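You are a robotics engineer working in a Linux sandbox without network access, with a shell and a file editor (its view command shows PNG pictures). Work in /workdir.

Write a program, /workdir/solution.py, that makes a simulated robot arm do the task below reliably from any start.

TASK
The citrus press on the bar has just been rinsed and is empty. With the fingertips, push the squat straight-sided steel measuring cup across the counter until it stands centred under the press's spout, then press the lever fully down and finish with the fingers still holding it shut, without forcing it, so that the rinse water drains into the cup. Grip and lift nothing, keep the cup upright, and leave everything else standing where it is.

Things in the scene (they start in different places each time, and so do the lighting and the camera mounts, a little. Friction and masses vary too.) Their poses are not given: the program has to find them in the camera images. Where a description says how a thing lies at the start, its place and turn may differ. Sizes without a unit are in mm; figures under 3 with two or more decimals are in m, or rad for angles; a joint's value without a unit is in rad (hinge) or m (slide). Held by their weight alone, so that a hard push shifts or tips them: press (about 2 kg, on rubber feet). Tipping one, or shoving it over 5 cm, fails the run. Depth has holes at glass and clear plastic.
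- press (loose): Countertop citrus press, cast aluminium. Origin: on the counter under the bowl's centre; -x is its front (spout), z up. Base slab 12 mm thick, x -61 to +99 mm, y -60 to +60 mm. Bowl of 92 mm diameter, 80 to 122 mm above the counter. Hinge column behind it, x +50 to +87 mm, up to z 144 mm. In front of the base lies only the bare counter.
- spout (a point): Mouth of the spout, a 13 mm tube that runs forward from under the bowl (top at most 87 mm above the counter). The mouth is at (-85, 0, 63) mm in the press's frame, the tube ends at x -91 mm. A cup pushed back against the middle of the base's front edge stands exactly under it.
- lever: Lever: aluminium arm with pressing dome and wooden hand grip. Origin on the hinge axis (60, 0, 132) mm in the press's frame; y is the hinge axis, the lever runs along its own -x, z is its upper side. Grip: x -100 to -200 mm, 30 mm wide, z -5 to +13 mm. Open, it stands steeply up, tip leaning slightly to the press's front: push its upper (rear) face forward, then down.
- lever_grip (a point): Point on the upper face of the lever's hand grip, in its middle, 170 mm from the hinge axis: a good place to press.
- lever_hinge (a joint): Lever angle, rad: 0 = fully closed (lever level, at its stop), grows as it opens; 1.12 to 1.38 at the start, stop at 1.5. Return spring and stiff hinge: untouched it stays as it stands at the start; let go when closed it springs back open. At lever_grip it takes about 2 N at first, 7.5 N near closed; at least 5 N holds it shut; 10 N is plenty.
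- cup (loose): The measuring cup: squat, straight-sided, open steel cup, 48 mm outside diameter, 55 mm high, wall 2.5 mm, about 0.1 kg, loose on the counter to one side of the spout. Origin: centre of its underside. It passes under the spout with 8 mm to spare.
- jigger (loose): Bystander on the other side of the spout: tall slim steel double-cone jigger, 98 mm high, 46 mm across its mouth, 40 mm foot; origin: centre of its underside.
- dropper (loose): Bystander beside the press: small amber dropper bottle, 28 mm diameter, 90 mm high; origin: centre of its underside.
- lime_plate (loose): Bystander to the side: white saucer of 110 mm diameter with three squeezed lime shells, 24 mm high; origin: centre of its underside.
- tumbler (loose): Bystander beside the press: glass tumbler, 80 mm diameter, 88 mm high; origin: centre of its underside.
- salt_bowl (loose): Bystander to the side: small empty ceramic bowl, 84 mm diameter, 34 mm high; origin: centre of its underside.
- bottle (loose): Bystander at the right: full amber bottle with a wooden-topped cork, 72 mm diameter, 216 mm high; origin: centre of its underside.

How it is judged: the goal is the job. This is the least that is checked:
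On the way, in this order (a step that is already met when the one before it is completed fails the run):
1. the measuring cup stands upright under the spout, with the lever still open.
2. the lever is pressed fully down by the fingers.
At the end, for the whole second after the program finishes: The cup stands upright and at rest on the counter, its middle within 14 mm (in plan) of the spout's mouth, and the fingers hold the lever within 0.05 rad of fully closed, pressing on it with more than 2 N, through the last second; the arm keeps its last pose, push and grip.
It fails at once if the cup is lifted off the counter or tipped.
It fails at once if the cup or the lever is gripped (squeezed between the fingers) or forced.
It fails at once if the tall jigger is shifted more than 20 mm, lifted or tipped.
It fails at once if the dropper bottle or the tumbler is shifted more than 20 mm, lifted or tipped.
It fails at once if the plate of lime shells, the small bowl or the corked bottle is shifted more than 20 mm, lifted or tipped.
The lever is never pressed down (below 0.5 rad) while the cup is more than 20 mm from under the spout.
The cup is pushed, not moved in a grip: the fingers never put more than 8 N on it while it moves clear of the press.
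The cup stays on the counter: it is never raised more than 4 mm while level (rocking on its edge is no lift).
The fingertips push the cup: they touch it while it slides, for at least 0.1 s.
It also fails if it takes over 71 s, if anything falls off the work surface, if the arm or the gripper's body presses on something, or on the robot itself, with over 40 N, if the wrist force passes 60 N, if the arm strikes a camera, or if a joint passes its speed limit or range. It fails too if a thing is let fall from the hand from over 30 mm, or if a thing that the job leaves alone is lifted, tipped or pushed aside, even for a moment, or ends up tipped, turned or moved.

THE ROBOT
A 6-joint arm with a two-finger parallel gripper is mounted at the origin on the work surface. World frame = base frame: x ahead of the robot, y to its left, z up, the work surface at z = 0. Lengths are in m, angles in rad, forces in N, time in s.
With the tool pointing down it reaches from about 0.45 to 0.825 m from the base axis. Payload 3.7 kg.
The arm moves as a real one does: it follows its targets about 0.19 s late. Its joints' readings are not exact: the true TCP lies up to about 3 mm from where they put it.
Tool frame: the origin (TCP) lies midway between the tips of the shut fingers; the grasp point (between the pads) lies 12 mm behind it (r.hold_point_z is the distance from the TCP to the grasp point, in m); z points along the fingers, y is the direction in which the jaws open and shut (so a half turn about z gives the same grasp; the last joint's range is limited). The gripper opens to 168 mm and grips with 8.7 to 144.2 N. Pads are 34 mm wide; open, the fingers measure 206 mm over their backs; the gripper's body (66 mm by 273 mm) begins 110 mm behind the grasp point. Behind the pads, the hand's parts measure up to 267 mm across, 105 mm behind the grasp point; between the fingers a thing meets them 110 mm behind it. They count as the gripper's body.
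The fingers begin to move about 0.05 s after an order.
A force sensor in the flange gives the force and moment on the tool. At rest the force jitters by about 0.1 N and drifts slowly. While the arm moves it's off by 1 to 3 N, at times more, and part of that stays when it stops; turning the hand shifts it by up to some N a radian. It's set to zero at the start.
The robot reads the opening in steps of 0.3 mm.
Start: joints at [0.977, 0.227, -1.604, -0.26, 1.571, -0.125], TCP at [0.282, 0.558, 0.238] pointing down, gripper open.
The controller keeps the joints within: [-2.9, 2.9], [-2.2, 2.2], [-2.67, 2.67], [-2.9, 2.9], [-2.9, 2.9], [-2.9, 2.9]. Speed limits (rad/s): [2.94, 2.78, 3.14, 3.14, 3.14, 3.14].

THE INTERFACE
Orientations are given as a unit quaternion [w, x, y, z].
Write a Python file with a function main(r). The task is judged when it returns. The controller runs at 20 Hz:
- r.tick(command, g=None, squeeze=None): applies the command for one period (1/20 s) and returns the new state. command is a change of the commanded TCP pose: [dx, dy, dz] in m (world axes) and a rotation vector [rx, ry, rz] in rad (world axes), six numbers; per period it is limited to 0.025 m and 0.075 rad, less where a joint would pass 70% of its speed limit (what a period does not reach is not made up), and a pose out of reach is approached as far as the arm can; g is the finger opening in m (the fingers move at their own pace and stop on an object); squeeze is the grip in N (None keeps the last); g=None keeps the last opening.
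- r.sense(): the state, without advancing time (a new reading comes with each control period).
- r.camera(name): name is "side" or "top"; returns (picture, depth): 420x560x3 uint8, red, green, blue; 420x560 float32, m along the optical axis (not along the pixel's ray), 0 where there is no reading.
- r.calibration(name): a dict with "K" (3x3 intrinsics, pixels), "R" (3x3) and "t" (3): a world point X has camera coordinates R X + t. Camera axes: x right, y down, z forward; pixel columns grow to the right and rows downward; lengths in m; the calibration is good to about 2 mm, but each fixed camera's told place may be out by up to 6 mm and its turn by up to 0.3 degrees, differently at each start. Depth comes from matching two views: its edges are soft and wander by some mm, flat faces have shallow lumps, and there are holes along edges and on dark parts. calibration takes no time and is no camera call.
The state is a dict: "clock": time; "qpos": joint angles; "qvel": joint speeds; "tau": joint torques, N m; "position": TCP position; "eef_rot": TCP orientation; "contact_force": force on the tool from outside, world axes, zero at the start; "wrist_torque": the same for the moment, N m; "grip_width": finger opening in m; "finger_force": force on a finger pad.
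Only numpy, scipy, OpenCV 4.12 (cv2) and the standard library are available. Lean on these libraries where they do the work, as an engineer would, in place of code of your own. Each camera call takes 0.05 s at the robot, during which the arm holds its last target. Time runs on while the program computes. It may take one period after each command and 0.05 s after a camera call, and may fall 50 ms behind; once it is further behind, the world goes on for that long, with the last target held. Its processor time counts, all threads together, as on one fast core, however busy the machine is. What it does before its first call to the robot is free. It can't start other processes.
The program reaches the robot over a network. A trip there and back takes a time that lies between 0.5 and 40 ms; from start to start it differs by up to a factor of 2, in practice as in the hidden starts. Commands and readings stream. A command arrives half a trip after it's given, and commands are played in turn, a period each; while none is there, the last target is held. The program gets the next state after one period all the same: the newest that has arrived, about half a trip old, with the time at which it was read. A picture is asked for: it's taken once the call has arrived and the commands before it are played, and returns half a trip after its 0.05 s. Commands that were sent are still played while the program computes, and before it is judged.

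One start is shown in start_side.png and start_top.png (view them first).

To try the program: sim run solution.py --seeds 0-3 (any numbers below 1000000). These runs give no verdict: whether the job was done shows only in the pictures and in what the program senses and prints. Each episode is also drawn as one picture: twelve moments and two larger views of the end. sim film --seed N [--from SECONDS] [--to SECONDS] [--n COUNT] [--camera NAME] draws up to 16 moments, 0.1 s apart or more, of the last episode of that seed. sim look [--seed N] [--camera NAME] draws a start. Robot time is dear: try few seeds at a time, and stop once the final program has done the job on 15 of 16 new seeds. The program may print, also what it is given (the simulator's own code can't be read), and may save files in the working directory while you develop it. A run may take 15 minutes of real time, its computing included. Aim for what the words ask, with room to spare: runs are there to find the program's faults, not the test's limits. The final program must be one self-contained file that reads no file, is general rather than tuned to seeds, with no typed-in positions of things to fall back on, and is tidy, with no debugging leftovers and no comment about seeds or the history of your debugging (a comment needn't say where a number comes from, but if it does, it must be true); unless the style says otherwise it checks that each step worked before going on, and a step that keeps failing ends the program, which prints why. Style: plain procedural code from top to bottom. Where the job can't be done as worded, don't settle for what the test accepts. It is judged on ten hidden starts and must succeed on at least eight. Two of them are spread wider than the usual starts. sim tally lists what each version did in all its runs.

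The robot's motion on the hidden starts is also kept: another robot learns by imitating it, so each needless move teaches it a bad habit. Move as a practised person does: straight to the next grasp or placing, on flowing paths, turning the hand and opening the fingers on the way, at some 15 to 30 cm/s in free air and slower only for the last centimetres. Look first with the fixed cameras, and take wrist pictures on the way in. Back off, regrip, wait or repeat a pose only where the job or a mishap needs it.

View /workdir/start_side.png

View /workdir/start_top.png

```bash
cd /workdir; ls -la; sim --help; sim run --help; sim look --help; sim film --help; python3 -c "import numpy, scipy, cv2; print(numpy.__version__, scipy.__version__)"; python3 -c "import matplotlib"; nproc
```

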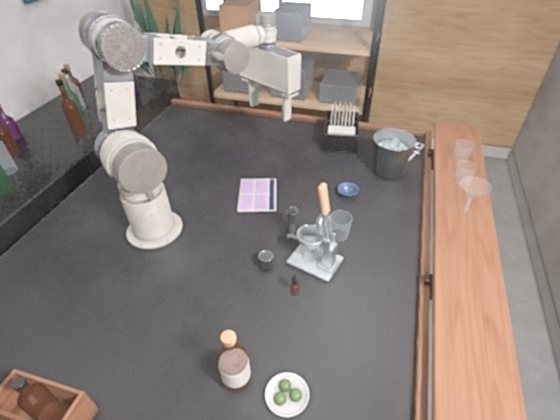

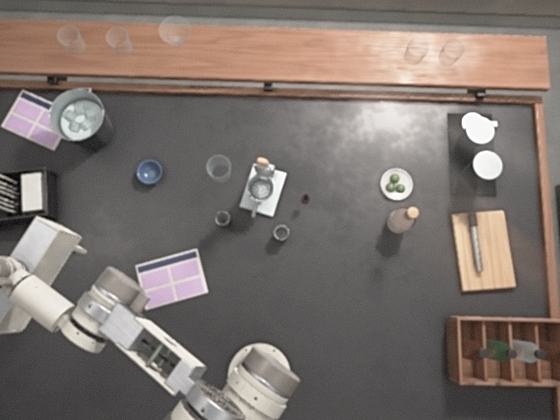

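```text
total 648
drwxr-xr-x  3 agent agent   4096 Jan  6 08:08 .
drwxr-xr-x 23 root  root    4096 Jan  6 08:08 ..
drwxr-xr-x  2 agent agent   4096 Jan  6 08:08 pics
-rw-r--r--  1 agent agent 316958 Jan  1  1970 start_side.png
-rw-r--r--  1 agent agent 331776 Jan  1  1970 start_top.png
usage: sim [-h] {run,look,film,tally} ...

positional arguments:
  {run,look,film,tally}

options:
  -h, --help            show this help message and exit
usage: sim run [-h] [--seeds SEEDS] [--film] program

positional arguments:
  program

options:
  -h, --help     show this help message and exit
  --seeds SEEDS
  --film
usage: sim look [-h] [--seed SEED] [--camera CAMERA]

options:
  -h, --help       show this help message and exit
  --seed SEED
  --camera CAMERA
usage: sim film [-h] [--seed SEED] [--from START] [--to STOP] [--n N]
                [--camera CAMERA]

options:
  -h, --help       show this help message and exit
  --seed SEED
  --from START
  --to STOP
  --n N
  --camera CAMERA
2.3.5 1.16.1
4
Traceback (most recent call last):
  File "<string>", line 1, in <module>
    import matplotlib
ModuleNotFoundError: No module named 'matplotlib'
```

```bash
cd /workdir; mkdir -p data; cat > cap.py <<'E'
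import numpy as np, pickle, time
def main(r):
    s=r.sense(); d={'s':s}
    for n in ('side','top'):
        d[n]=[r.camera(n) for _ in range(3)]
        d['c'+n]=r.calibration(n)
    import os
    k=len(os.listdir('data'))
    name='data/%.4f_%.4f.pkl'%tuple(d['ctop']['t'][:2])
    pickle.dump(d,open(name,'wb'))
    print(name,s,d['ctop'],d['cside'],r.hold_point_z)
E
sim run cap.py --seeds 0-3; ls data pics
```

```text
seed 0: ran (1.84 s)
  peaks (forces smoothed over 0.04 s; joint_speed as a share of its limit): {'wrist_N': 0.03, 'joint_speed': 0.0}
  printed:
    data/-0.0376_0.5477.pkl {'clock': 0.0, 'qpos': array([ 0.97689837,  0.22662242, -1.60495505, -0.25953001,  1.57079916,
           -0.12510403]), 'qvel': array([ 4.49858867e-04, -4.88401148e-04,  1.88829328e-04,  8.44524193e-04,
           -5.63868847e-04, -3.81384458e-05]), 'tau': array([ 4.16510347e-03, -4.99350047e+01,  3.36047029e+01, -8.77742723e+00,
            3.78671458e-03,  1.84071965e-03]), 'position': array([0.28212279, 0.55721399, 0.23795956]), 'eef_rot': array([ 2.57155846e-04,  8.52000612e-01,  5.23540414e-01, -5.70268910e-04]), 'contact_force': array([0., 0., 0.]), 'wrist_torque': array([-3.33708784e-05, -4.69538920e-04,  2.84028976e-04]), 'finger_force': 0.0, 'grip_width': 0.168156} {'K': array([[490.26772427,   0.        , 281.34775739],
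           [  0.        , 490.26772427, 210.73990963],
           [  0.        ,   0.        ,   1.        ]]), 'R': array([[-0.02163352, -0.99976344, -0.00224694],
           [-0.97802563,  0.02162917, -0.20735971],
           [ 0.20735925, -0.00228835, -0.97826219]]), 't': array([-0.03759394,  0.54771258,  1.53353913])} {'K': array([[382.67737321,   0.        , 285.41802022],
           [  0.        , 382.67737321, 217.47630814],
           [  0.        ,   0.        ,   1.        ]]), 'R': array([[ 0.95903193,  0.28320282,  0.0073436 ],
           [ 0.19565866, -0.64338261, -0.74011925],
           [-0.20487911,  0.71123483, -0.67243555]]), 't': array([-0.48688784,  0.00637034,  1.40128738])} 0.0115
seed 1: ran (1.82 s)
  peaks (forces smoothed over 0.04 s; joint_speed as a share of its limit): {'wrist_N': 0.03, 'joint_speed': 0.0}
  printed:
    data/-0.0125_0.5443.pkl {'clock': 0.0, 'qpos': array([ 0.97690034,  0.22662422, -1.6049578 , -0.25953197,  1.57079972,
           -0.12509882]), 'qvel': array([-8.10047014e-05, -1.14179355e-04,  3.02053376e-04,  1.13207273e-03,
            9.13358758e-04,  6.31689467e-04]), 'tau': array([ 5.17659570e-03, -4.99411212e+01,  3.36070115e+01, -8.77673453e+00,
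            8.94105388e-03,  4.31859899e-03]), 'position': array([0.28212121, 0.55721414, 0.23795739]), 'eef_rot': array([ 2.57439828e-04,  8.52001460e-01,  5.23539033e-01, -5.71562780e-04]), 'contact_force': array([0., 0., 0.]), 'wrist_torque': array([0.00544222, 0.00362794, 0.00205069]), 'finger_force': 0.0, 'grip_width': 0.168156} {'K': array([[490.26772427,   0.        , 281.34775739],
           [  0.        , 490.26772427, 210.73990963],
           [  0.        ,   0.        ,   1.        ]]), 'R': array([[-0.03591886, -0.99930898, -0.00956031],
           [-0.97632821,  0.0371314 , -0.21308328],
           [ 0.21329102,  0.00168029, -0.97698726]]), 't': array([-0.0125357 ,  0.54429566,  1.55466851])} {'K': array([[382.67737321,   0.        , 285.41802022],
           [  0.        , 382.67737321, 217.47630814],
           [  0.        ,   0.        ,   1.        ]]), 'R': array([[ 0.96550239,  0.25954256, -0.02104267],
           [ 0.16203629, -0.66209993, -0.7316884 ],
           [-0.20383663,  0.70303723, -0.68131438]]), 't': array([-0.48799434,  0.02777702,  1.40159773])} 0.0115
seed 2: ran (1.84 s)
  peaks (forces smoothed over 0.04 s; joint_speed as a share of its limit): {'wrist_N': 0.03, 'joint_speed': 0.0}
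  printed:
    data/-0.0055_0.5538.pkl {'clock': 0.0, 'qpos': array([ 0.97690299,  0.22662429, -1.60495653, -0.25953019,  1.57079757,
           -0.12509724]), 'qvel': array([-0.00017674, -0.00059348,  0.00144577,  0.001441  ,  0.00054139,
           -0.00060261]), 'tau': array([ 4.18185989e-03, -4.99452328e+01,  3.36045207e+01, -8.77752021e+00,
            4.20995498e-03, -3.38497027e-03]), 'position': array([0.28212026, 0.55721446, 0.23795763]), 'eef_rot': array([ 2.58536015e-04,  8.52001179e-01,  5.23539490e-01, -5.71382539e-04]), 'contact_force': array([0., 0., 0.]), 'wrist_torque': array([-8.35442988e-05,  7.90636113e-04,  5.96213516e-04]), 'finger_force': 0.0, 'grip_width': 0.168156} {'K': array([[490.26772427,   0.        , 281.34775739],
           [  0.        , 490.26772427, 210.73990963],
           [  0.        ,   0.        ,   1.        ]]), 'R': array([[-0.07979533, -0.99680833,  0.00242096],
           [-0.97428642,  0.07747859, -0.21157277],
           [ 0.21070993, -0.01924123, -0.97735925]]), 't': array([-0.00548596,  0.55379071,  1.55815876])} {'K': array([[382.67737321,   0.        , 285.41802022],
           [  0.        , 382.67737321, 217.47630814],
           [  0.        ,   0.        ,   1.        ]]), 'R': array([[ 0.96062805,  0.27759024,  0.01172178],
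           [ 0.20316833, -0.67305451, -0.71114011],
           [-0.18951616,  0.68552263, -0.70295259]]), 't': array([-0.49854476, -0.01332805,  1.40887884])} 0.0115
seed 3: ran (1.78 s)
  peaks (forces smoothed over 0.04 s; joint_speed as a share of its limit): {'wrist_N': 0.03, 'joint_speed': 0.0}
  printed:
    data/-0.0353_0.5254.pkl {'clock': 0.0, 'qpos': array([ 0.97690108,  0.22662394, -1.6049585 , -0.25953041,  1.57080237,
           -0.12509986]), 'qvel': array([-3.03160118e-04,  1.34055778e-04,  1.04160842e-03,  1.59381361e-03,
           -7.54237142e-05, -4.22335433e-04]), 'tau': array([ 2.77911481e-04, -4.99521406e+01,  3.36034698e+01, -8.77228721e+00,
            6.41103583e-03, -6.93945953e-04]), 'position': array([0.28211969, 0.55721419, 0.23795683]), 'eef_rot': array([ 2.56638963e-04,  8.52000994e-01,  5.23539790e-01, -5.73005771e-04]), 'contact_force': array([0., 0., 0.]), 'wrist_torque': array([-0.00428436,  0.00067105,  0.00326608]), 'finger_force': 0.0, 'grip_width': 0.168156} {'K': array([[490.26772427,   0.        , 281.34775739],
           [  0.        , 490.26772427, 210.73990963],
           [  0.        ,   0.        ,   1.        ]]), 'R': array([[ 0.02302661, -0.9997302 , -0.00304944],
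           [-0.98216676, -0.02205255, -0.18671407],
           [ 0.18659645,  0.00729445, -0.98240957]]), 't': array([-0.03533309,  0.52544811,  1.57059822])} {'K': array([[382.67737321,   0.        , 285.41802022],
           [  0.        , 382.67737321, 217.47630814],
           [  0.        ,   0.        ,   1.        ]]), 'R': array([[ 0.95932675,  0.28222576,  0.00638828],
           [ 0.19692009, -0.65280285, -0.73148541],
           [-0.20227374,  0.7029915 , -0.68182716]]), 't': array([-0.47415184,  0.00927132,  1.38077583])} 0.0115
4 run
data:
-0.0055_0.5538.pkl
-0.0125_0.5443.pkl
-0.0353_0.5254.pkl
-0.0376_0.5477.pkl

pics:
```

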